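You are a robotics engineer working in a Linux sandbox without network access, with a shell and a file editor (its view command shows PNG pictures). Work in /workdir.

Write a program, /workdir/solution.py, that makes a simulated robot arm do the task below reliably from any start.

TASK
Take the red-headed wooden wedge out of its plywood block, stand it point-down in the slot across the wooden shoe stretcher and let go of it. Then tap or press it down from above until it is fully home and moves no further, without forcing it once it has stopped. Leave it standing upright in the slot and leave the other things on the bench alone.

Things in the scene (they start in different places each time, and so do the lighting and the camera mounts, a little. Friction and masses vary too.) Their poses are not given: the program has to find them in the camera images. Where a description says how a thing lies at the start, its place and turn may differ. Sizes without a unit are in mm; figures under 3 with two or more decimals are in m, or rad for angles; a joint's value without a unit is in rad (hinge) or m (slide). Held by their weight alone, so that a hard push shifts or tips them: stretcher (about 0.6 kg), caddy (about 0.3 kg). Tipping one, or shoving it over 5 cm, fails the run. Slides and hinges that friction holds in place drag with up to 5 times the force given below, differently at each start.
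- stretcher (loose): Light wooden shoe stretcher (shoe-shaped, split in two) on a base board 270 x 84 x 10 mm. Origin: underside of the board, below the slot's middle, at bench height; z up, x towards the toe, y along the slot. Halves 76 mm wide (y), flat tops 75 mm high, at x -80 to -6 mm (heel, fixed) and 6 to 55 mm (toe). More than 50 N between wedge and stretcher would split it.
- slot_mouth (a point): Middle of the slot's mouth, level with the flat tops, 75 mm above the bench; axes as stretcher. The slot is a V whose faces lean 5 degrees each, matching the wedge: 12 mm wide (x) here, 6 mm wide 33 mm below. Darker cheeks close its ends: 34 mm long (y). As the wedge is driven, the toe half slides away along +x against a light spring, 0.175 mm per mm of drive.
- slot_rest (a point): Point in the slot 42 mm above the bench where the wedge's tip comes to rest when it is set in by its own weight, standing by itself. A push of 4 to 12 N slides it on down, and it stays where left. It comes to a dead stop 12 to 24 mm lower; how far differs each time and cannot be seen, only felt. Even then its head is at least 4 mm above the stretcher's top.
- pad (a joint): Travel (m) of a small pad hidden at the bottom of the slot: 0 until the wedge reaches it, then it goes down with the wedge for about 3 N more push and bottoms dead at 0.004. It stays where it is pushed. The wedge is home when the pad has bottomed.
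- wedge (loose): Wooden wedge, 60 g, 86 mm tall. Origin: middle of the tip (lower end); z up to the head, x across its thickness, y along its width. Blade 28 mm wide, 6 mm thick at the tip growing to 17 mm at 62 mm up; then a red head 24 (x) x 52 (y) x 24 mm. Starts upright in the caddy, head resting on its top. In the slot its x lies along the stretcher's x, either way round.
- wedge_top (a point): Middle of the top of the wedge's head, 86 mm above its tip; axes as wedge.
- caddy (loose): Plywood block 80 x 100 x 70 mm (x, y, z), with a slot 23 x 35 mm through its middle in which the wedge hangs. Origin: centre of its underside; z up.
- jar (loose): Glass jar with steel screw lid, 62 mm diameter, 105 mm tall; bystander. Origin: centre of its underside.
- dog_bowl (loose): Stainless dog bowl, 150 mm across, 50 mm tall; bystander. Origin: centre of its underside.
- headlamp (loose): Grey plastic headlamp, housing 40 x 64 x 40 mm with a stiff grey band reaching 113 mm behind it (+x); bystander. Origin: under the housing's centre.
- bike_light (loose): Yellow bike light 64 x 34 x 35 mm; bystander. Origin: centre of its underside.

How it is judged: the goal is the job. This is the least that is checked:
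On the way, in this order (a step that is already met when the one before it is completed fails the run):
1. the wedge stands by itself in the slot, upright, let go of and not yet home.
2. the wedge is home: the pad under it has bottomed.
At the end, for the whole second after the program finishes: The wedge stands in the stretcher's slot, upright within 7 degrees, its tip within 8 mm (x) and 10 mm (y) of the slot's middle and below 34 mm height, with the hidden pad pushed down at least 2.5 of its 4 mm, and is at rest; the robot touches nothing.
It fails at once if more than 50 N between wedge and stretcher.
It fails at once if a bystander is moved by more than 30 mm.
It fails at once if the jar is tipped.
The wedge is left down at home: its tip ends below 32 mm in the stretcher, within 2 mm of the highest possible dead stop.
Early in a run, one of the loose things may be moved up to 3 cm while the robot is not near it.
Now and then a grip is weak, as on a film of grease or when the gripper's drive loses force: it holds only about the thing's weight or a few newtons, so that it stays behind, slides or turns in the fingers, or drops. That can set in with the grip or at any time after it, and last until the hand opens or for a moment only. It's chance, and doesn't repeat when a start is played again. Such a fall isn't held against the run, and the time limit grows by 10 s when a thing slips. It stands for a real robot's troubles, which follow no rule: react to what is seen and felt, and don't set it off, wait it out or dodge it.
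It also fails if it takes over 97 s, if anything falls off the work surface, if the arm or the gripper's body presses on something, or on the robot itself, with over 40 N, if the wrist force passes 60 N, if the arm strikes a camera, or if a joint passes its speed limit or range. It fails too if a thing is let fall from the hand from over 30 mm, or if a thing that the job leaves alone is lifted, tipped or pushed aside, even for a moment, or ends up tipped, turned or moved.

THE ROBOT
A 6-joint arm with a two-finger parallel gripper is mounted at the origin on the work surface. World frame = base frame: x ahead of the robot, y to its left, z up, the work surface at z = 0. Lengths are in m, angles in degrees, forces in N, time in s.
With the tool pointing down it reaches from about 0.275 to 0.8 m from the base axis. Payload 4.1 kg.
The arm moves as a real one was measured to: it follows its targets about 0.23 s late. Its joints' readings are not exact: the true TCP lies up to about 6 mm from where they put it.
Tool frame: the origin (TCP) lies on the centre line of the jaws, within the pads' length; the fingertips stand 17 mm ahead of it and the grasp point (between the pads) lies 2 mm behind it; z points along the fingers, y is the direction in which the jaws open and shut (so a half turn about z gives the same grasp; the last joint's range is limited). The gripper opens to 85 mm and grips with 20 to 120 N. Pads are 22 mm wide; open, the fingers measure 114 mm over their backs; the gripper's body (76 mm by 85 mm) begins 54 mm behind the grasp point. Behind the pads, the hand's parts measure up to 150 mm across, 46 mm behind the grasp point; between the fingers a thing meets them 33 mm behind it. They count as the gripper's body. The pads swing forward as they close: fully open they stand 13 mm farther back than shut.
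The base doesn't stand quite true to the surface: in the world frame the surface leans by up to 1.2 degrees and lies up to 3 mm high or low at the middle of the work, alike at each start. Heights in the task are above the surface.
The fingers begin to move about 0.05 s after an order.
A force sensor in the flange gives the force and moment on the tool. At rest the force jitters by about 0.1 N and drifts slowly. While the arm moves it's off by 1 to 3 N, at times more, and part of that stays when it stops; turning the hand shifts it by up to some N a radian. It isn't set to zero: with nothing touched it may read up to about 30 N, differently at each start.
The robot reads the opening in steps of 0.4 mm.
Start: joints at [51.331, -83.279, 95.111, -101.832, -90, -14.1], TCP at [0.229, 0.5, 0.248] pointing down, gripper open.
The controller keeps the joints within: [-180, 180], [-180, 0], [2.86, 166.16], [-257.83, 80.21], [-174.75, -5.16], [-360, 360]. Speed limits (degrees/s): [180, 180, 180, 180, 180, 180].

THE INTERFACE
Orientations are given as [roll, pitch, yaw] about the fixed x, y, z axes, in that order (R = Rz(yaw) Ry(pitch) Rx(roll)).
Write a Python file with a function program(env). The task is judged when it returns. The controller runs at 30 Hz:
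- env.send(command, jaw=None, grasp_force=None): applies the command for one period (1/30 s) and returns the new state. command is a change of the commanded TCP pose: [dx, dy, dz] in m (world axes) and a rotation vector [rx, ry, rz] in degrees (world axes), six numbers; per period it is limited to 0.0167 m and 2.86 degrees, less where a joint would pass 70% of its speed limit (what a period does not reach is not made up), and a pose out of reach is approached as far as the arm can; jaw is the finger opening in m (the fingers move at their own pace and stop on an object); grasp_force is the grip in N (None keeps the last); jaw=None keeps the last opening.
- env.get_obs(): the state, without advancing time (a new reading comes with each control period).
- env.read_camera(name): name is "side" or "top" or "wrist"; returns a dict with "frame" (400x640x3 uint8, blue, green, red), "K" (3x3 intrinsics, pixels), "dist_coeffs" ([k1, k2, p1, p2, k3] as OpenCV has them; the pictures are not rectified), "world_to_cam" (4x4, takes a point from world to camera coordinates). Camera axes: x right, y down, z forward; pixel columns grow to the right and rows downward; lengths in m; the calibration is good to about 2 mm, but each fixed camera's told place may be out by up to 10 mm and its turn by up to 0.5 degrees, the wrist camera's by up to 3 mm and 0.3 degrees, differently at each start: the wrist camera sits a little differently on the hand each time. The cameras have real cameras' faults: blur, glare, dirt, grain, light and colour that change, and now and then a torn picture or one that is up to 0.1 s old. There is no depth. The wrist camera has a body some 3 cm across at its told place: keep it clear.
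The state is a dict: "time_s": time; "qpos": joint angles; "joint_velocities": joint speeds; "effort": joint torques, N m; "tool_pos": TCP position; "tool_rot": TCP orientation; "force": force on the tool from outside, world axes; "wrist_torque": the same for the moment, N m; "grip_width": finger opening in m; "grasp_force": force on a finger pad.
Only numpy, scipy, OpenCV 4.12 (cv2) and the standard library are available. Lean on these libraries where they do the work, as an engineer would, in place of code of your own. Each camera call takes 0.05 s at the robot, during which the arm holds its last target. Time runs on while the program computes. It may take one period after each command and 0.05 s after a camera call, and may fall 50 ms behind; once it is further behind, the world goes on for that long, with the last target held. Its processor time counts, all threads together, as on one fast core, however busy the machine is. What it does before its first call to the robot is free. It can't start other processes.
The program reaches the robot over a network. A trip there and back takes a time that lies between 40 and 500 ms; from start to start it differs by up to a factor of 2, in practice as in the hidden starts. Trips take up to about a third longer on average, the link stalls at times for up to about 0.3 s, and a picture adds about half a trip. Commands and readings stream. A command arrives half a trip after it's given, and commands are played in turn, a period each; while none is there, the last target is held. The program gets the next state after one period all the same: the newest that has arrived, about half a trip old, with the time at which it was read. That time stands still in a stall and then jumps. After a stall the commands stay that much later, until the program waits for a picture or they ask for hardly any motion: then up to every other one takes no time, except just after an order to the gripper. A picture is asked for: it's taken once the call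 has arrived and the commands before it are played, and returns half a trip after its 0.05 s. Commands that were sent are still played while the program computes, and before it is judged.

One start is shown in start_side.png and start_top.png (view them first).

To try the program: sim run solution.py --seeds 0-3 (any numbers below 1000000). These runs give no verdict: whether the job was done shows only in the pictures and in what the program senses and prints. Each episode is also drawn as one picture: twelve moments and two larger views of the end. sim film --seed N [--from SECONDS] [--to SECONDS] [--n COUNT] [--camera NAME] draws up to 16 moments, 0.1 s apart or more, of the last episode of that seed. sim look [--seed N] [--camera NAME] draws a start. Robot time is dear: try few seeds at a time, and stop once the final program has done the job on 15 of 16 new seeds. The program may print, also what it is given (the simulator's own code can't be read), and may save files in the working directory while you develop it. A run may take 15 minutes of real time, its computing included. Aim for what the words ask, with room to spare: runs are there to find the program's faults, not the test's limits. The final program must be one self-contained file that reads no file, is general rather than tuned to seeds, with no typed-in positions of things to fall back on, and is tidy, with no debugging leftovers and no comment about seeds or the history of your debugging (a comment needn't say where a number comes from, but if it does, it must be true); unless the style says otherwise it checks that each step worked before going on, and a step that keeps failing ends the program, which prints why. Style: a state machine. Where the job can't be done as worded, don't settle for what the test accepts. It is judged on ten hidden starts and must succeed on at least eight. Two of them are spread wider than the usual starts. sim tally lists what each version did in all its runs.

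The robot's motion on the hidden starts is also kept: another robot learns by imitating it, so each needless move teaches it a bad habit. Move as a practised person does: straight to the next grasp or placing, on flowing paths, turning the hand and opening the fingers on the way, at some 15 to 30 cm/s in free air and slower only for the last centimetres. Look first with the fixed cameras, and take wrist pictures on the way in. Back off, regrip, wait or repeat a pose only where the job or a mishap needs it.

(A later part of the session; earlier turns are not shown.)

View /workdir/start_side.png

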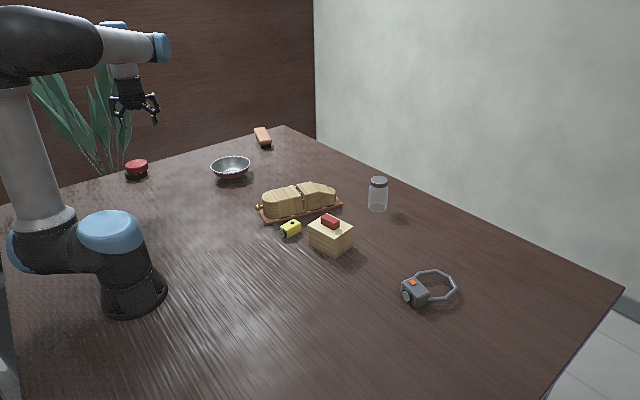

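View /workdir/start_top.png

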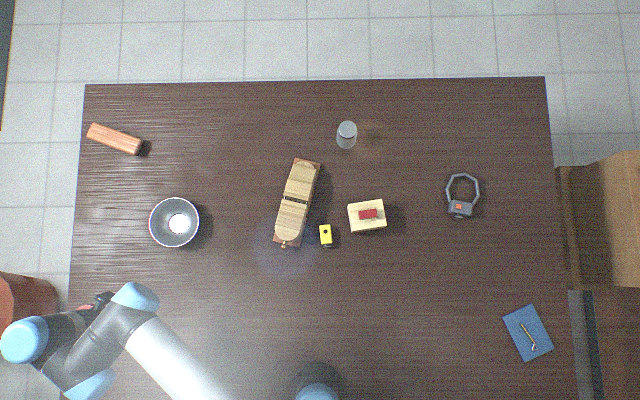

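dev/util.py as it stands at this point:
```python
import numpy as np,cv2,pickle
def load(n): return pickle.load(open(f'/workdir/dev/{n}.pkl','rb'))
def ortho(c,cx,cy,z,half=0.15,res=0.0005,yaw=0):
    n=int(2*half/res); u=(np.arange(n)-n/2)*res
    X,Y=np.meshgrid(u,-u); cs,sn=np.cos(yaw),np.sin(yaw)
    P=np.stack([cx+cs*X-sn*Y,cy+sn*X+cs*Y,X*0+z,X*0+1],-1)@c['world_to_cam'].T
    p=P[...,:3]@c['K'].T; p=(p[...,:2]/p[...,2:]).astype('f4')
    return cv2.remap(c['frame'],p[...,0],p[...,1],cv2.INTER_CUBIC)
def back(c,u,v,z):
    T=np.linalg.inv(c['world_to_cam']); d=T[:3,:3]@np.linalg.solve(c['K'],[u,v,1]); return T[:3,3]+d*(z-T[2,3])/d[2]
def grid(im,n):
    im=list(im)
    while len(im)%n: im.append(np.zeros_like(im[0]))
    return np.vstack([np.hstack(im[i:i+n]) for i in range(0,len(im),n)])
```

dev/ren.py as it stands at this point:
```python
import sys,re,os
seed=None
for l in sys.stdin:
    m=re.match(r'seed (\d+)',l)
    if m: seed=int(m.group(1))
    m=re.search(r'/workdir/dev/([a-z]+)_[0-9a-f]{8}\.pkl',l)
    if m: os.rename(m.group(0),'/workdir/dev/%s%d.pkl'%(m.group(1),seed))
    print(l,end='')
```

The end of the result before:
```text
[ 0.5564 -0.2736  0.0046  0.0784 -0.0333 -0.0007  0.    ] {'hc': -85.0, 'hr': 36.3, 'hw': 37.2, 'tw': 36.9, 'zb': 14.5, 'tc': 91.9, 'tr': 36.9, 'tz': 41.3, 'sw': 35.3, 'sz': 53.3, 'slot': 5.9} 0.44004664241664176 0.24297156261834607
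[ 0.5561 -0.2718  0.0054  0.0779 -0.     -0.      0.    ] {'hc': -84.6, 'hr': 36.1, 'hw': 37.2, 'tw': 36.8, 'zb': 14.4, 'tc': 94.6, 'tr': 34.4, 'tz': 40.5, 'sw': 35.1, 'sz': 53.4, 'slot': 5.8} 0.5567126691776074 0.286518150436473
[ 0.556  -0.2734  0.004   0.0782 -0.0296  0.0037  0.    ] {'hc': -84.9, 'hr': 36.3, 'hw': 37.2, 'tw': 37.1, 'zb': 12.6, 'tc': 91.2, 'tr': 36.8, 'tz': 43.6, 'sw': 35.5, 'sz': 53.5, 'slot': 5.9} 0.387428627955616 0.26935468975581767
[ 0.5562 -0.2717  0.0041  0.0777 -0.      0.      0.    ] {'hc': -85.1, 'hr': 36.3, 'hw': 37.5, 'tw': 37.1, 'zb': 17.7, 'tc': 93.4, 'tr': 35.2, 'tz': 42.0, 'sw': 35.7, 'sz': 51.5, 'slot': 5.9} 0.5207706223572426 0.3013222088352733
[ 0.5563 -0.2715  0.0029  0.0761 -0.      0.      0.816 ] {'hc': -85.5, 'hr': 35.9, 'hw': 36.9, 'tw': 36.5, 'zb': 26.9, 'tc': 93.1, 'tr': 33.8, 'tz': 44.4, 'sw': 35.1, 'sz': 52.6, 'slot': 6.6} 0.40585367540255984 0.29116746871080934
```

```bash
cd /workdir; cat > solution.py <<'E'
"""Take the wedge from its caddy, stand it in the stretcher's slot and press it home.

The fixed cameras find both things roughly. One wrist picture on the way in to each
gives its exact pose, by fitting the edges of a model. The wedge is then pressed with the
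shut fingertips until the wrist feels the dead stop. `Job` is the state machine.

Poses are 4x4 matrices; models are given in mm, everything else is in m and rad.
"""
from collections import namedtuple

import cv2
import numpy as np
from scipy.optimize import least_squares
from scipy.spatial.transform import Rotation

cv2.setNumThreads(1)

MM = 1e-3
DEG = np.pi / 180
PERIOD = 1 / 30
UP = np.array([0.0, 0.0, 1.0])

BENCH_LEAN = (0.0, 0.0, 0.0)
WORK_MIDDLE = np.array([0.55, 0.0, 0.0])
WORK_REACH = (0.27, 0.46)

WEDGE_HEIGHT = 86 * MM
WEDGE_IN_CADDY = 8 * MM        # height of the tip while the head rests on the caddy
MOUTH = 75 * MM
SLOT_REST = 42 * MM
FINGERTIP = 17 * MM            # ahead of the TCP
GRIP_HEIGHT = 84 * MM          # TCP above the wedge's tip
GRIP_FORCE = 25
CRUISE = 0.28


# ---------------------------------------------------------------- geometry

def pose(position=(0, 0, 0), rotvec=(0, 0, 0)):
    T = np.eye(4)
    T[:3, :3] = Rotation.from_rotvec(np.array(rotvec, float)).as_matrix()
    T[:3, 3] = position
    return T


def inverse(T):
    return np.linalg.inv(T)


def turn_of(T):
    return Rotation.from_matrix(T[:3, :3]).as_rotvec()


def yaw_of(T):
    return np.arctan2(T[1, 0], T[0, 0])


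def apply(T, points):
    return np.asarray(points) @ T[:3, :3].T + T[:3, 3]


def above(T, height):
    return pose(BENCH[:3, 2] * height) @ T


def nearer(T, reference):
    """T or T turned half round its z axis, whichever is the smaller turn from reference."""
    return min((T, T @ pose(rotvec=np.pi * UP)),
               key=lambda option: np.linalg.norm(turn_of(inverse(reference) @ option)))


BENCH = pose(WORK_MIDDLE, BENCH_LEAN)
HAND_DOWN = pose(rotvec=np.pi / 2 * UP) @ pose(rotvec=(np.pi, 0, 0))   # jaws along a thing's x


# ---------------------------------------------------------------- models

def corners(x, y, z):
    return np.array([(a, b, c) for a in x for b in y for c in z], float)


def edge(start, end, face1, face2, spacing=4):
    """Samples of a straight edge: point, direction and the normals of its two faces."""
    start, span = np.array(start, float), np.subtract(end, start)
    length = np.linalg.norm(span)
    count = max(2, int(length / spacing))
    return [((start + span * (i + 0.5) / count) * MM, span / length, face1, face2)
            for i in range(count)]


def arc(x, z, radius, first, last):
    """Samples of the top edge of an upright cylinder, between two angles in degrees."""
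    angles = np.arange(first, last + 1, 7) * DEG
    normals = np.c_[np.cos(angles), np.sin(angles), 0 * angles]
    return [(((x, 0, z) + radius * n) * MM, np.cross(UP, n), UP, n) for n in normals]


def box_edges(x, y, z, spacing, trim=2.5):
    spans, axes, samples = np.array([x, y, z], float), np.eye(3), []
    for i, j, k in ((0, 1, 2), (1, 2, 0), (2, 0, 1)):
        for a in (0, 1):
            for b in (0, 1):
                base = axes[j] * spans[j, a] + axes[k] * spans[k, b]
                samples += edge(base + axes[i] * (spans[i, 0] + trim),
                                base + axes[i] * (spans[i, 1] - trim),
                                axes[j] * (2 * a - 1), axes[k] * (2 * b - 1), spacing)
    return np.array(samples)


def stretcher_edges():
    samples = arc(-85, 75, 36.3, 96, 264) + arc(92, 42.5, 36.8, -42, 42)
    for s in (-1, 1):
        side = (0, s, 0)
        for x0, x1 in ((-80, -18), (18, 55)):
            samples += edge((x0, 37.1 * s, 75), (x1, 37.1 * s, 75), UP, side)
            samples += edge((x0, 37.1 * s, 13.5), (x1, 37.1 * s, 13.5), -UP, side)
        samples += edge((62, 35.4 * s, 71.6), (100, 35.4 * s, 53.4), (0.43, 0, 0.9), side)
        samples += edge((6 * s, -28, 75), (6 * s, 28, 75), UP, (-0.05 * s, 0, -1), 2)
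    return np.array(samples)


def stretcher_patches():
    heel = np.array([p[0] / MM for p in arc(-85, 75, 37, 89, 271)] + [(-6, -38, 75), (-6, 38, 75)])
    toe = np.array([p[0] / MM for p in arc(92, 43, 36, -84, 84)] + [(6, -38, 75), (6, 38, 75),
                                                                    (55, -37, 75), (55, 37, 75)])
    solids = [np.vstack([top, top * (1, 1, 0) + (0, 0, 10)]) for top in (heel, toe)]
    return [(solids[0], 0.7), (solids[1], 0.7), (heel, 1), (toe, 1)]


# A look is what a thing shows in one image layer: convex patches painted in order,
# compared with the picture in the plane at the given height over the given half-sizes.
Look = namedtuple("Look", "layer height half_size patches")
Shape = namedtuple("Shape", "layer pivot edges")

HEAD_BOX = (-12, 12), (-26, 26), (62, 86)
CADDY_BOX = (-40, 40), (-50, 50), (0, 70)
HEAD_ON_CADDY = corners(*HEAD_BOX) + (0, 0, WEDGE_IN_CADDY / MM)

STRETCHER_LOOKS = [Look("grey", 65, (150, 60), stretcher_patches())]
CADDY_LOOKS = [Look("red", 85, (36, 48), [(HEAD_ON_CADDY, 1)]),
               Look("grey", 70, (56, 66), [(corners(*CADDY_BOX), 0.7),
                                           (corners(*CADDY_BOX[:2], [70]), 1),
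                                           (HEAD_ON_CADDY, 0.3)])]

STRETCHER = Shape("light", (0, 0, MOUTH), stretcher_edges())
CADDY = Shape("light", (0, 0, 70 * MM), box_edges(*CADDY_BOX, spacing=4))
HEAD = Shape("red", (0, 0, 76 * MM), box_edges(*HEAD_BOX, spacing=2))


def hand_parts(opening):
    """Boxes in the tool frame that enclose the fingers, their links and the body."""
    gap = opening / MM / 2
    parts = [corners((-39, 39), (-45, 45), (-120, -52))]
    for s in (-1, 1):
        parts.append(corners((-14, 14), (s * (gap - 2), s * (gap + 17)), (-24, 19)))
        parts.append(corners((-22, 22), (s * 4, s * 76), (-70, -19)))
    return [part * MM for part in parts]


# ---------------------------------------------------------------- vision

LINEAR = ((np.arange(256) / 255) ** 2.2 * 255).astype(np.float32)
Fit = namedtuple("Fit", "pose quality")


class View:
    """One picture with its calibration, split into brightness and redness."""

    def __init__(self, shot):
        self.K = np.array(shot["K"], float)
        self.to_camera = np.array(shot["world_to_cam"], float)
        self.eye = inverse(self.to_camera)[:3, 3]
        frame, distortion = np.asarray(shot["frame"]), np.array(shot["dist_coeffs"], float)
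        if distortion.any():
            frame = cv2.undistort(frame, self.K, distortion)
        # Blur mixes light linearly, so edges lie true only in linear values.
        b, g, r = cv2.split(cv2.GaussianBlur(cv2.LUT(frame, LINEAR), (0, 0), 0.8))
        light = 0.35 * r + 0.55 * g + 0.1 * b
        self.layers = {"light": light, "grey": 16 * np.sqrt(light), "red": r - 1.7 * g + 0.2 * b}
        self.clear = np.ones(frame.shape[:2], np.uint8)

    def project(self, points):
        p = apply(self.to_camera, points) @ self.K.T
        return p[..., :2] / np.maximum(p[..., 2:], 1e-3)

    def hide(self, points):
        """Leave out what lies behind the convex hull of these points."""
        hull = cv2.convexHull(self.project(points).round().astype(np.int32))
        cv2.fillConvexPoly(self.clear, hull, 0)

    def plan(self, layer, frame, height, half_cells, step):
        """A layer resampled on a plane of `frame`, rows along its y and columns along its x."""
        nx, ny = half_cells
        grid = np.array([[step, 0, -nx * step], [0, step, -ny * step], [0, 0, height], [0, 0, 1]])
        H = self.K @ (self.to_camera @ frame)[:3] @ grid
        image, clear = (cv2.warpPerspective(source, H, (2 * nx + 1, 2 * ny + 1),
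                                            flags=cv2.INTER_LINEAR | cv2.WARP_INVERSE_MAP)
                        for source in (self.layers[layer], self.clear))
        image[clear == 0] = cv2.mean(image, clear)[0]
        return image


def paint(look, eye, half_cells, step):
    """The picture expected of a look in its plane, seen from `eye` in the thing's frame."""
    fine = 4
    size = 2 * half_cells + 1
    canvas = np.zeros(size[::-1] * fine, np.float32)
    for points, shade in look.patches:
        ray = points * MM - eye
        flat = eye[:2] + ray[:, :2] * (look.height * MM - eye[2]) / ray[:, 2:]
        cells = ((flat / step + size / 2) * fine).astype(np.int32)
        cv2.fillConvexPoly(canvas, cv2.convexHull(cells), shade)
    return cv2.resize(canvas, tuple(size.tolist()), interpolation=cv2.INTER_AREA)


def likeness(image, template, noise=4.0):
    """Normalised correlation, in which contrast below the noise counts for little."""
    template = template - template.mean()
    template /= np.linalg.norm(template) * np.sqrt(template.size) + 1e-9
    rows, columns = template.shape
    inner = np.s_[rows // 2:-(rows // 2), columns // 2:-(columns // 2)]
    variance = cv2.blur(image * image, (columns, rows)) - cv2.blur(image, (columns, rows)) ** 2
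    return (cv2.matchTemplate(image, template, cv2.TM_CCORR)
            / np.sqrt(np.maximum(variance[inner], 0) + noise ** 2))


def search(views, looks, around, reach, yaws, step, slack=0.0):
    """Best template match within `reach` (x, y) of a pose, turned by one of `yaws`.

    The first view places the thing; the others, which may be out by `slack`, back it up.
    """
    best = Fit(around, -np.inf)
    spread = np.ones((2 * round(slack / step) + 1,) * 2, np.uint8)
    for yaw in yaws:
        turn = pose(rotvec=yaw * UP)
        frame = around @ turn
        cells = np.ceil(np.abs(turn[:2, :2]) @ reach / step).astype(int)
        score = 0
        for view in views:
            eye = apply(inverse(frame), view.eye)
            for look in looks:
                half = np.round(np.array(look.half_size) * MM / step).astype(int)
                image = view.plan(look.layer, frame, look.height * MM, cells + half, step)
                match = likeness(image, paint(look, eye, half, step))
                score = score + (match if view is views[0] else cv2.dilate(match, spread))
        offsets = (np.indices(score.shape)[::-1].transpose(1, 2, 0) - cells) * step
        score[(np.abs(offsets @ turn[:2, :2].T) > reach).any(-1)] = -np.inf
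        peak = np.unravel_index(score.argmax(), score.shape)
        quality = score[peak] / len(views) / len(looks)
        if quality > best.quality:
            best = Fit(frame @ pose((*offsets[peak], 0)), quality)
    return best


def sample(image, pixels):
    return cv2.remap(image, pixels.astype(np.float32), None, cv2.INTER_LINEAR)


def outline(view, T, edges):
    """The model's points on its silhouette, with their pixels and outward normals."""
    points = apply(T, edges[:, 0])
    direction, face1, face2 = (edges[:, i] @ T[:3, :3].T for i in (1, 2, 3))
    front1, front2 = ((face * (view.eye - points)).sum(1) > 0 for face in (face1, face2))
    pixels = view.project(points)
    along = view.project(points + MM * direction) - pixels
    normals = along[:, ::-1] * (1, -1) / np.linalg.norm(along, axis=1, keepdims=True)
    outward = view.project(points + MM * (face1 + face2)) - pixels
    normals *= np.sign((outward * normals).sum(1))[:, None]
    keep = (front1 != front2) & (sample(view.clear, pixels[None])[0] > 0)
    return edges[keep, 0], pixels[keep], normals[keep]


def find_edges(image, pixels, normals, reach):
    """Where the image falls most steeply along each normal, and whether it falls at all."""
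    offsets = np.arange(-reach - 1, reach + 1.1, 0.5)
    profile = sample(image, pixels[:, None] + offsets[:, None] * normals[:, None])
    fall = profile[:, :-2] - profile[:, 2:]
    before, at, after, offsets = fall[:, :-2], fall[:, 1:-1], fall[:, 2:], offsets[2:-2]
    peaks = np.where((at >= before) & (at > after), at * (1 - 0.5 * (offsets / reach) ** 2), 0)
    best = np.arange(len(pixels)), peaks.argmax(1)
    bend = np.minimum(before[best] - 2 * at[best] + after[best], -1e-6)
    shift = offsets[best[1]] + np.clip(0.25 * (before[best] - after[best]) / bend, -0.5, 0.5)
    strength = peaks[best]
    return pixels + shift[:, None] * normals, strength > max(0.5, 0.15 * np.median(strength))


def fit_edges(view, shape, guess, spread, reaches=(7, 4, 2.5, 2)):
    """Fit a shape's silhouette to the picture.

    `spread` is how far the guess may be out along (mm) and about (degrees) the shape's
    own axes. The quality is the share of the outline found within a pixel of the fit.
    """
    pivot = pose(shape.pivot)
    scale = np.array(spread) * np.repeat([MM, DEG], 3)

    def posed(x):
        return guess @ pivot @ pose(*np.split(x[:6] * scale, 2)) @ inverse(pivot)

    def misfit(x, points, found, normals):
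        swell = 0.3 * x[6]      # overexposure widens bright things by a part of a pixel
        return ((found - view.project(apply(posed(x), points))) * normals).sum(1) - swell

    x = np.zeros(7)
    for reach in reaches:
        points, pixels, normals = outline(view, posed(x), shape.edges)
        if len(points) < 20:
            return Fit(guess, 0.0)
        found, seen = find_edges(view.layers[shape.layer], pixels, normals, reach)
        data = points[seen], found[seen], normals[seen]
        soft = 0.25 * reach

        def residuals(x):
            error = misfit(x, *data)
            return np.r_[error / (1 + (error / soft) ** 2) ** 0.25, x]

        x = least_squares(residuals, x, method="lm", max_nfev=40, xtol=1e-3, ftol=1e-3).x
    return Fit(posed(x), np.sum(np.abs(misfit(x, *data)) < 1) / len(points))
E
cd dev; cat > t3.py <<'E'
import sys,time;sys.path.insert(0,'/workdir')
from util import *
from solution import *
ims=[]
for s in range(16):
    g=load(f'g{s}');t=time.process_time()
    V=[View(g['top']),View(g['side'])]
    out=[]
    for vs in (V,V[:1],V[1:]):
        a=search(vs,STRETCHER_LOOKS,BENCH,WORK_REACH,np.arange(-90,90,6)*DEG,5*MM,15*MM)
        b=search(vs,CADDY_LOOKS,BENCH,WORK_REACH,np.arange(-90,90,10)*DEG,5*MM,15*MM)
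        if vs is V: dt=time.process_time()-t;A,B=a,b
        out.append('S %4.0f %4.0f %3.0f q%.2f W %4.0f %4.0f %3.0f q%.2f'%(*a.pose[:2,3]*1e3,yaw_of(a.pose)/DEG,a.quality,*b.pose[:2,3]*1e3,yaw_of(b.pose)/DEG,b.quality))
    print(s,' | '.join(out),round(dt,2))
    im=g['top']['frame'].copy()
    for T,sh in ((A.pose,STRETCHER),(above(B.pose,.008),HEAD),(B.pose,CADDY)):
        for q in outline(V[0],T,sh.edges)[1]: im[int(q[1]+.5),int(q[0]+.5)]=(255,0,0)
    ims.append(im[80:330,120:520])
cv2.imwrite('m.png',grid(ims,4))
E
python3 t3.py
```

View /workdir/dev/m.png

```text
0 S  521  193 -24 q0.82 W  563  -63  50 q0.81 | S  521  193 -24 q0.91 W  563  -63  50 q0.85 | S  513  186 -24 q0.72 W  552  -67  50 q0.76 0.85
1 S  490 -284  24 q0.71 W  628  126 -20 q0.71 | S  490 -284  24 q0.93 W  629  131 -20 q0.82 | S  753 -293 -24 q0.73 W  629   99 -20 q0.67 0.7
2 S  612  164 -24 q0.82 W  524 -164 -30 q0.85 | S  612  164 -24 q0.93 W  524 -164 -30 q0.91 | S  614  180 -24 q0.71 W  525 -153 -30 q0.79 0.52
3 S  538 -268   6 q0.77 W  533  113 -20 q0.81 | S  538 -268   6 q0.87 W  533  113 -20 q0.88 | S  537 -258   6 q0.66 W  528  114 -20 q0.74 0.51
4 S  562  126 -24 q0.75 W  632 -197 -10 q0.84 | S  562  126 -24 q0.90 W  632 -197 -10 q0.90 | S  774  441  30 q0.65 W  631 -202 -10 q0.78 0.53
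5 S  302  459 -66 q0.52 W  525  286 -30 q0.66 | S  391 -145 -12 q0.87 W  525  286 -30 q0.79 | S  282  434 -60 q0.67 W  585  100 -90 q0.53 0.57
6 S  432  264  -6 q0.69 W  545 -225   0 q0.80 | S  432  264  -6 q0.84 W  545 -225   0 q0.90 | S  342    8  78 q0.61 W  555 -210   0 q0.70 0.5
7 S  585 -243 -12 q0.81 W  475  185   0 q0.76 | S  585 -243 -12 q0.91 W  475  185   0 q0.87 | S  583 -232 -12 q0.71 W  468  197 -10 q0.67 0.52
8 S  416  340  12 q0.80 W  561 -150  10 q0.77 | S  416  340  12 q0.91 W  561 -150  10 q0.86 | S  799  456  84 q0.70 W  557 -156  10 q0.69 0.49
9 S  472 -214  18 q0.65 W  476   88  40 q0.59 | S  472 -211  12 q0.79 W  476   88  40 q0.83 | S  756  352 -24 q0.69 W  392  282  80 q0.50 0.61
10 S  548  206 -18 q0.80 W  440 -300   0 q0.76 | S  548  206 -18 q0.92 W  440 -300   0 q0.83 | S  550  226 -18 q0.71 W  445 -290   0 q0.67 0.53
11 S  281  -32  12 q0.56 W  573 -222 -40 q0.74 | S  420  151 -24 q0.67 W  573 -222 -50 q0.88 | S  777  372 -36 q0.74 W  597 -209 -40 q0.67 0.61
12 S  376 -409  84 q0.49 W  577  118 -20 q0.73 | S  425 -175 -18 q0.90 W  577  118 -20 q0.84 | S  791   -5  84 q0.71 W  568  121 -20 q0.61 0.55
13 S  599 -107 -12 q0.73 W  635  182 -60 q0.77 | S  599 -107 -12 q0.94 W  635  182 -60 q0.88 | S  748  368   6 q0.72 W  622  175 -60 q0.65 0.66
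14 S  620 -119  18 q0.68 W  526  250  10 q0.64 | S  620 -119  18 q0.89 W  526  250  10 q0.82 | S  353 -150  84 q0.72 W  421 -107  70 q0.55 0.53
15 S  446  183 -24 q0.78 W  455 -274 -30 q0.64 | S  446  183 -24 q0.92 W  458 -270 -30 q0.90 | S  441  183 -18 q0.64 W  520  186  20 q0.44 0.54
```

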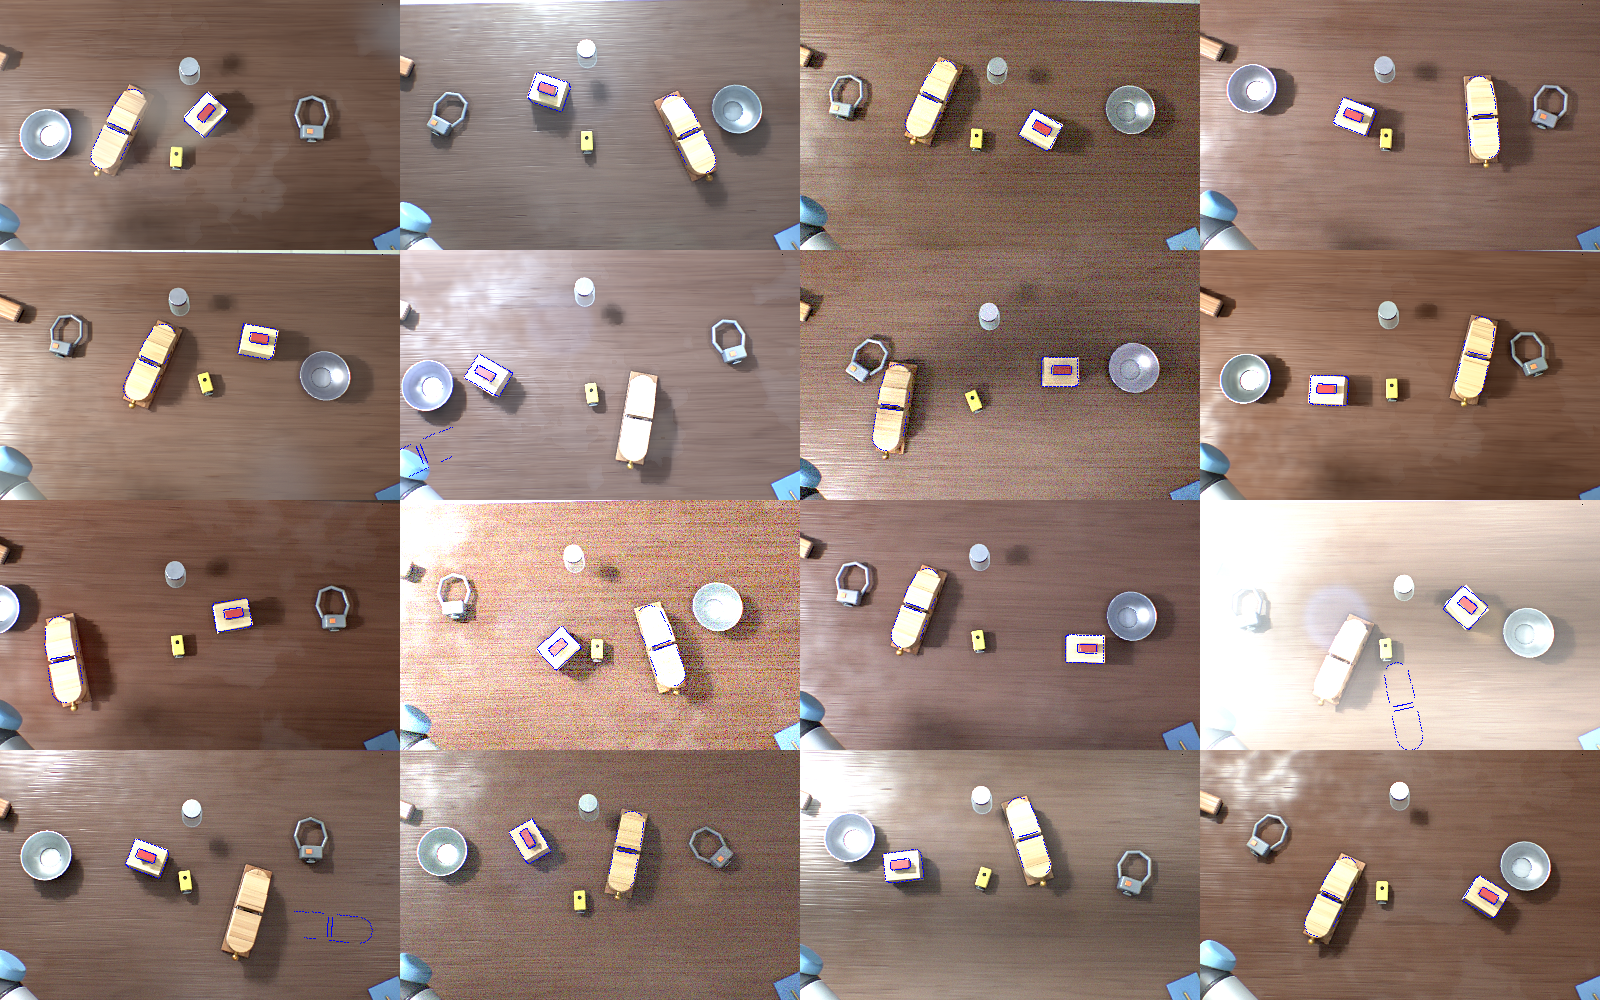

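```bash
cd /workdir; python3 - <<'E'
s=open('solution.py').read()
a=s.index('def search(');b=s.index('def sample(')
s=s[:a]+'''def search(view, looks, around, reach, yaws, step):
    """Best template match within `reach` (x, y) of a pose, turned by one of `yaws` (degrees)."""
    best = Fit(around, -np.inf)
    for yaw in yaws:
        turn = pose(rotvec=yaw * DEG * UP)
        frame = around @ turn
        eye = apply(inverse(frame), view.eye)
        cells = np.ceil(np.abs(turn[:2, :2]) @ reach / step).astype(int)
        score = 0
        for look in looks:
            half = np.round(np.array(look.half_size) * MM / step).astype(int)
            image = view.plan(look.layer, frame, look.height * MM, cells + half, step)
            score = score + likeness(image, paint(look, eye, half, step)) / len(looks)
        offsets = (np.indices(score.shape)[::-1].transpose(1, 2, 0) - cells) * step
        score[(np.abs(offsets @ turn[:2, :2].T) > reach).any(-1)] = -np.inf
        peak = np.unravel_index(score.argmax(), score.shape)
        if score[peak] > best.quality:
            best = Fit(frame @ pose((*offsets[peak], 0)), score[peak])
    return best


'''+s[b:]
s+='''

def best_of(fits):
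    return max(fits, key=lambda fit: fit.quality)


def locate_wedge(view, caddy):
    """The wedge hanging in a caddy that stands within some centimetres of `caddy`."""
    rough = search(view, CADDY_LOOKS, caddy, (0.05, 0.05), range(-15, 16, 5), 2.5 * MM)
    block = fit_edges(view, CADDY, rough.pose, (5, 5, 4, 0.1, 0.1, 5))
    hanging = above(block.pose if block.quality > 0.5 else rough.pose, WEDGE_IN_CADDY)
    return fit_edges(view, HEAD, hanging, (4, 4, 0.3, 0.1, 0.1, 5))


def locate_stretcher(view, guess):
    """The stretcher within some centimetres of `guess`, lying either way round."""
    rough = search(view, STRETCHER_LOOKS, guess, (0.05, 0.05), range(-12, 13, 4), 2.5 * MM)
    spread = (5, 5, 3, 0.1, 0.1, 4)
    fit = fit_edges(view, STRETCHER, rough.pose, spread)
    if fit.quality > 0.75:
        return fit
    return best_of([fit, fit_edges(view, STRETCHER, rough.pose @ pose(rotvec=np.pi * UP), spread)])


def locate_held(view, expected):
    """The wedge between the pads, where it may have slid down or swung about the jaws' axis."""
    return fit_edges(view, HEAD, expected, (3, 4, 3, 0.1, 0.1, 0.5))


# ---------------------------------------------------------------- motion

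Leg = namedtuple("Leg", "goal speed blend", defaults=(CRUISE, 0.0))
LEVER = 0.25                   # a turn of one radian counts as this much path
ACCELERATION = 0.7


def trajectory(start, legs):
    """One pose for each period along straight legs whose corners are rounded by `blend`."""
    base = Rotation.from_matrix(start[:3, :3])
    knots = np.array([np.r_[T[:3, 3], LEVER * turn_of(T @ inverse(start))]
                      for T in [start] + [leg.goal for leg in legs]])
    lengths = np.linalg.norm(np.diff(knots, axis=0), axis=1) + 1e-9
    ways = np.diff(knots, axis=0) / lengths[:, None]
    points, limits = [knots[0]], [0.0]
    u = np.linspace(0, 1, 41)[1:, None]
    for i, leg in enumerate(legs):
        corner, entry = knots[i + 1], points[-1]
        last = i + 1 == len(legs)
        radius = 0 if last else min(leg.blend, np.linalg.norm(corner - entry), 0.6 * lengths[i + 1])
        bend = corner - radius * ways[i]
        points += list(entry + u * (bend - entry))
        limits += [leg.speed] * len(u)
        if radius:
            points += list((1 - u) ** 2 * bend + 2 * u * (1 - u) * corner
                           + u ** 2 * (corner + radius * ways[i + 1]))
            sharpness = np.linalg.norm(ways[i + 1] - ways[i]) + 1e-6
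            limits += [min(leg.speed, np.sqrt(1.5 * ACCELERATION * radius / sharpness))] * len(u)
    points, speed = np.array(points), np.array(limits)
    steps = np.linalg.norm(np.diff(points, axis=0), axis=1)
    speed[-1] = 0
    for i, step in enumerate(steps):
        speed[i + 1] = min(speed[i + 1], np.sqrt(speed[i] ** 2 + 2 * ACCELERATION * step))
    for i, step in reversed(list(enumerate(steps))):
        speed[i] = min(speed[i], np.sqrt(speed[i + 1] ** 2 + 2 * ACCELERATION * step))
    times = np.r_[0, np.cumsum(2 * steps / (speed[:-1] + speed[1:] + 1e-9))]
    ticks = np.linspace(0, times[-1], int(times[-1] / PERIOD) + 2)[1:]
    for state in np.array([np.interp(ticks, times, column) for column in points.T]).T:
        yield pose(state[:3], (Rotation.from_rotvec(state[3:] / LEVER) * base).as_rotvec())


class Arm:
    """Streams poses to the robot and keeps its latest readings."""

    def __init__(self, env):
        self.env = env
        self.state = env.get_obs()
        self.target = self.tool
        self.forces = deque([self.state["force"]], maxlen=8)

    @property
    def tool(self):
        turn = Rotation.from_euler("xyz", self.state["tool_rot"], degrees=True)
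        return pose(self.state["tool_pos"], turn.as_rotvec())

    @property
    def opening(self):
        return self.state["grip_width"]

    @property
    def lag(self):
        """How far the latest reading is from the target."""
        return np.linalg.norm(self.state["tool_pos"] - self.target[:3, 3])

    def lift_force(self, count=2):
        """Upward force on the tool, with the sensor's offset, over the latest readings."""
        return np.mean([force[2] for force in list(self.forces)[-count:]])

    def send(self, target, jaw=None):
        change = np.r_[target[:3, 3] - self.target[:3, 3],
                       turn_of(target @ inverse(self.target)) / DEG]
        self.state = self.env.send(change, jaw=jaw, grasp_force=None if jaw is None else GRIP_FORCE)
        self.target = target
        self.forces.append(self.state["force"])

    def move(self, *legs, jaw=None, stop=lambda: False):
        """Follow the legs; False if `stop` ended the move."""
        for target in trajectory(self.target, legs):
            self.send(target, jaw)
            jaw = None
            if stop():
                return False
        return True

    def wait(self, seconds, jaw=None, until=lambda: False):
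        """Hold the target for at most this long; True once `until` holds."""
        for _ in range(round(seconds / PERIOD)):
            self.send(self.target, jaw)
            jaw = None
            if until():
                return True
        return False

    def wrist_view(self):
        """A wrist picture from the target pose, without what the hand covers."""
        self.wait(0.27)
        view = View(self.env.read_camera("wrist"))
        self.state = self.env.get_obs()
        for part in hand_parts(self.opening):
            view.hide(apply(self.tool, part))
        return view


def program(env):
    arm = Arm(env)
    view = View(env.read_camera("top"))
    caddy = search(view, CADDY_LOOKS, BENCH, WORK_REACH, range(-90, 90, 10), 5 * MM).pose
    stretcher = search(view, STRETCHER_LOOKS, BENCH, WORK_REACH, range(-90, 90, 6), 5 * MM).pose
    grip = pose((0, 0, GRIP_HEIGHT)) @ HAND_DOWN
    hover = above(caddy @ grip, 0.058)
    arm.move(Leg(above(hover, 0.04), blend=0.1), Leg(hover), jaw=0.052)
    fit = locate_wedge(arm.wrist_view(), caddy)
    print('wedge', fit.pose[:3, 3], yaw_of(fit.pose) / DEG, fit.quality)
    grasp = fit.pose @ grip
    arm.move(Leg(above(grasp, 0.03), 0.2, 0.02), Leg(grasp, 0.1))
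    arm.wait(0.15)
    arm.wait(1.5, jaw=0, until=lambda: arm.state['grasp_force'] > 10)
    hover = above(stretcher, MOUTH + 0.018) @ grip
    arm.move(Leg(above(grasp, 0.12), 0.22, 0.05), Leg(above(hover, 0.03), blend=0.06), Leg(hover))
    view = arm.wrist_view()
    h = locate_held(View.__new__(View) if 0 else unmasked(view), arm.tool @ inverse(grip))
    held = inverse(arm.tool) @ h.pose
    view.hide(apply(h.pose, corners((-15, 15), (-29, 29), (60, 88)) * MM))
    view.hide(apply(h.pose, corners((-5, 5), (-16, 16), (0, 62)) * MM))
    fit = locate_stretcher(view, stretcher)
    print('held', held[:3, 3], h.quality, 'str', fit.pose[:3, 3], yaw_of(fit.pose) / DEG, fit.quality)
    slot = fit.pose
    at = lambda z: above(slot, z) @ inverse(held)
    arm.move(Leg(at(MOUTH + 0.012), 0.1, 0.006), Leg(at(SLOT_REST + 0.001), 0.025))
    arm.wait(0.6)
    arm.wait(1, jaw=0.042, until=lambda: arm.opening > 0.03)
    top = above(slot, SLOT_REST + WEDGE_HEIGHT + FINGERTIP) @ pose(arm.target[:3, 3] * 0) @ HAND_DOWN
    top[:2, 3] = arm.target[:2, 3]
    arm.move(Leg(above(top, 0.008), 0.15))
    arm.wrist_view()
    arm.wait(0.8, jaw=0)
    f0 = arm.lift_force(8)
    arm.move(Leg(above(top, -0.004), 0.005))
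    arm.move(Leg(above(top, -0.030), 0.002), stop=lambda: arm.lift_force() - f0 > 20)
    arm.wait(1)
    arm.move(Leg(above(top, 0.04), 0.15))
    arm.wrist_view()


def unmasked(view):
    import copy
    v = copy.copy(view); v.clear = np.ones_like(view.clear); return v
'''
s=s.replace("import namedtuple","import deque, namedtuple")
open('solution.py','w').write(s)
E
cat > dev/wrap.txt <<'E'


_program = program
def program(env):
    import pickle, os
    log, pics = [], []
    class E:
        cmd = np.zeros(3)
        def get_obs(s): return env.get_obs()
        def send(s, c, jaw=None, grasp_force=None):
            o = env.send(c, jaw=jaw, grasp_force=grasp_force); s.cmd = s.cmd + c[:3]
            log.append((s.cmd, jaw, o)); return o
        def read_camera(s, n):
            c = env.read_camera(n); pics.append(dict(c, name=n, obs=env.get_obs(), i=len(log))); return c
    e = E(); e.cmd = env.get_obs()['tool_pos'].copy()
    try:
        _program(e)
    finally:
        f = '/workdir/dev/r_%s.pkl' % os.urandom(4).hex(); print(f)
        pickle.dump((log, pics), open(f, 'wb'))
E
cat > dev/go.sh <<'E'
cd /workdir; cat solution.py $2 dev/wrap.txt > dev/run.py; sim run dev/run.py --seeds $1 | python3 dev/ren.py | grep -v -e 'printed:' -e '\.pkl'
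E
cat > dev/plot.py <<'E'
from util import *
import sys
def plot(s,t0=None,t1=None):
    log,p=load(f'r{s}')
    t=np.array([o['time_s'] for *_,o in log]);z=np.array([o['tool_pos'][2] for *_,o in log])*1e3;c=np.array([q[2] for q,*_ in log])*1e3
    f=np.array([o['force'] for *_,o in log]);f-=f[0];w=np.array([o['grip_width'] for *_,o in log])*1e3
    im=np.full((420,1500,3),255,np.uint8);t0=t0 or t[0];t1=t1 or t[-1]
    X=(t-t0)/(t1-t0)*1500
    for k in range(int(t0)+1,int(t1)+1):
        x=int((k-t0)/(t1-t0)*1500);cv2.line(im,(x,0),(x,420),(225,)*3);cv2.putText(im,str(k),(x,415),0,.4,(0,0,0))
    for k in range(-5,46,5):
        y=360-k*8;cv2.line(im,(0,y),(1500,y),(225,)*3);cv2.putText(im,f'{k}N z{110+k*2}',(0,y),0,.4,(0,0,0))
    for v,col in (((z-110)/2,(0,0,0)),((c-110)/2,(160,160,160)),(f[:,2],(0,0,255)),(f[:,0],(0,160,0)),(f[:,1],(255,0,0)),(w/2,(200,0,200))):
        cv2.polylines(im,[np.c_[X,360-v*8].astype('i4')],False,col,1,cv2.LINE_AA)
    cv2.putText(im,f'seed {s}',(100,20),0,.7,(0,0,0))
    return im
if __name__=='__main__': cv2.imwrite('m.png',np.vstack([plot(s) for s in sys.argv[1:]]))
E
bash dev/go.sh 2-4; cd dev; python3 plot.py 2 3 4
```

View /workdir/dev/m.png

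```text
seed 2: ran (25.81 s, 0.12 s of it while the program computed)
  peaks (forces smoothed over 0.04 s; joint_speed as a share of its limit): {'wrist_N': 28.67, 'joint_speed': 0.22}
    wedge [ 0.51499221 -0.17149206  0.01053217] -28.02955244278967 0.9811320754716981
    held [-0.00169675  0.00101714  0.08544914] 0.8780487804878049 str [ 0.61787216  0.16751219 -0.00095778] -21.547509612164255 1.0
seed 3: ran (28.89 s, 0.19 s of it while the program computed)
  peaks (forces smoothed over 0.04 s; joint_speed as a share of its limit): {'wrist_N': 26.97, 'joint_speed': 0.25}
    wedge [0.53060209 0.11986484 0.00966245] -18.594164509239643 1.0
    held [-0.00028399  0.00117407  0.08527792] 0.7195121951219512 str [ 0.55637071 -0.27240511  0.00420577] 4.200309743144554 1.0
seed 4: ran (26.59 s, 0.2 s of it while the program computed)
  peaks (forces smoothed over 0.04 s; joint_speed as a share of its limit): {'wrist_N': 28.76, 'joint_speed': 0.22}
    wedge [ 0.64319047 -0.2013707   0.00916419] -10.680770550084347 1.0
    held [-0.00111645  0.00064449  0.08415529] 0.7439024390243902 str [ 0.59013658  0.11595992 -0.0017697 ] -21.582318791589184 1.0
seed 2 drawn, picture: /workdir/pics/film_23_2.png
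seed 3 drawn, picture: /workdir/pics/film_23_3.png
seed 4 drawn, picture: /workdir/pics/film_23_4.png
3 run
```

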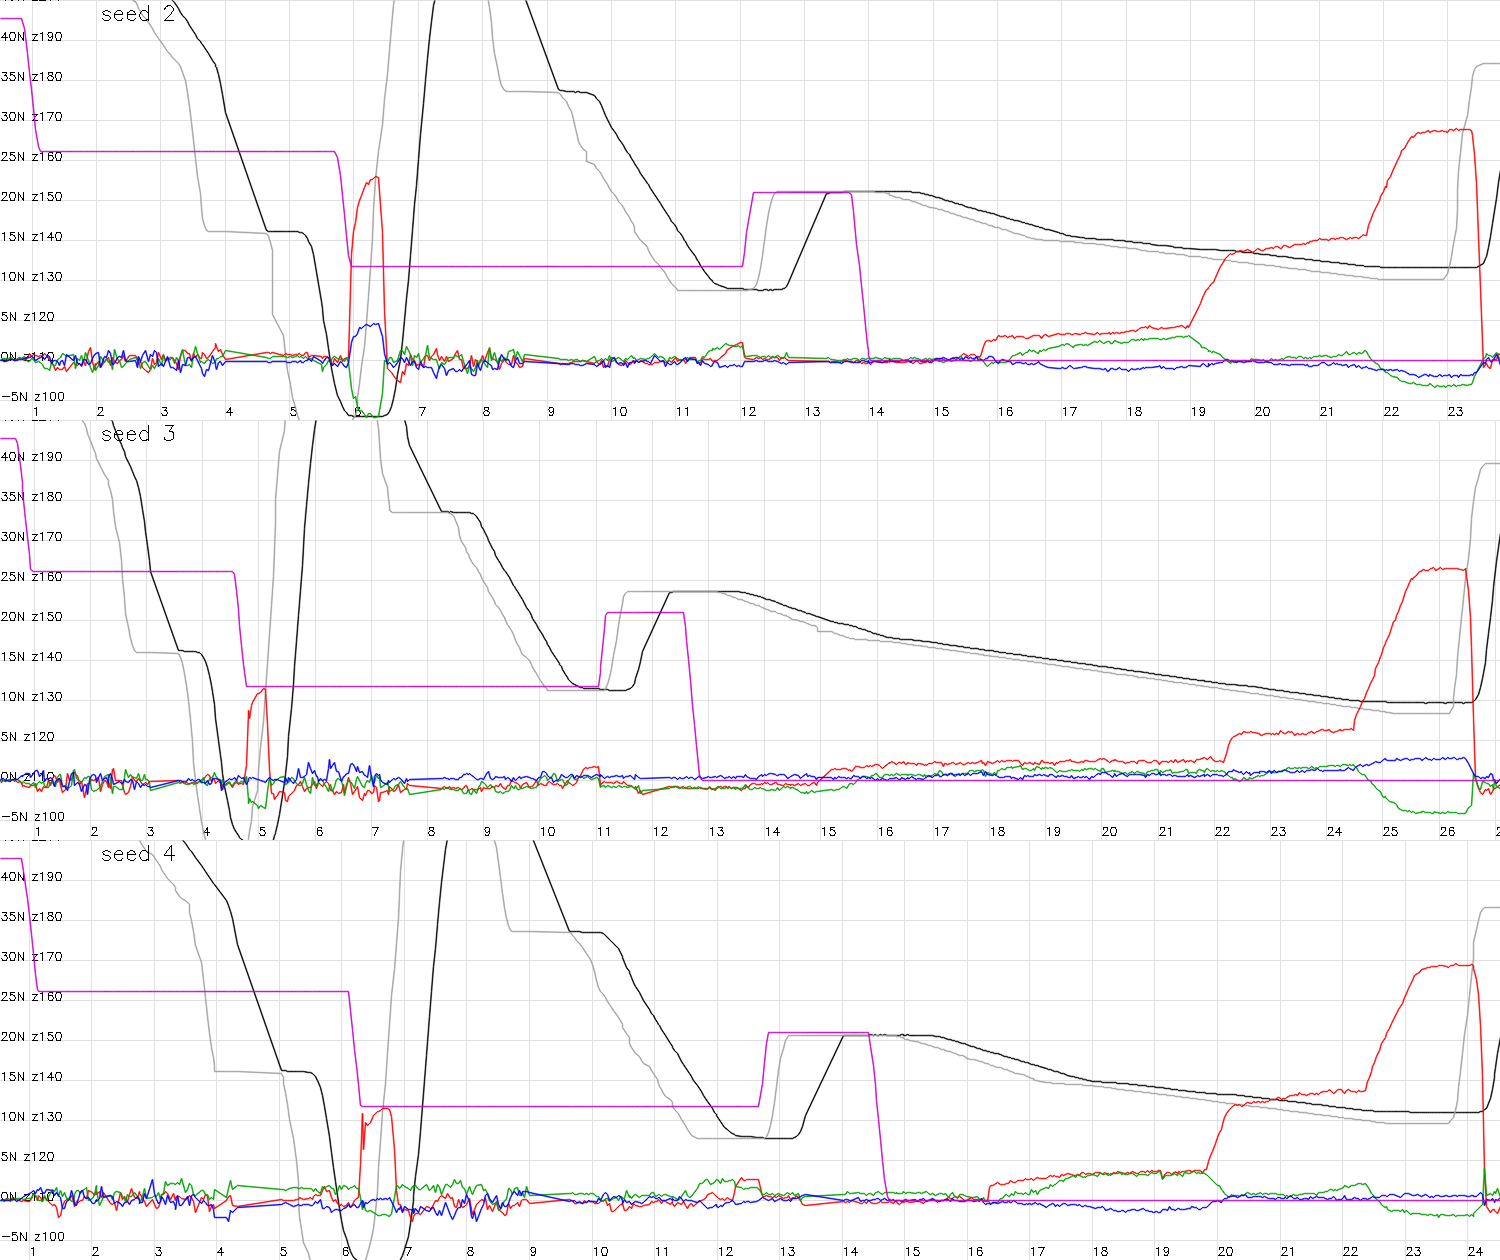

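View /workdir/pics/film_23_2.png

```bash
cd /workdir/dev; cat > pics.py <<'E'
from util import *
import sys
rows=[]
for s in sys.argv[1:]:
    log,p=load(f'r{s}'); w=[c for c in p if c['name']=='wrist'][:4]
    r=[cv2.resize(c['frame'][130:310,230:450],None,fx=2,fy=2,interpolation=cv2.INTER_CUBIC) for c in w]
    while len(r)<4:r.append(r[0]*0)
    cv2.putText(r[0],s,(5,25),0,.8,(0,255,0),2);rows.append(np.hstack(r))
cv2.imwrite('m.png',np.vstack(rows))
E
python3 pics.py 2 3 4
```

View /workdir/dev/m.png

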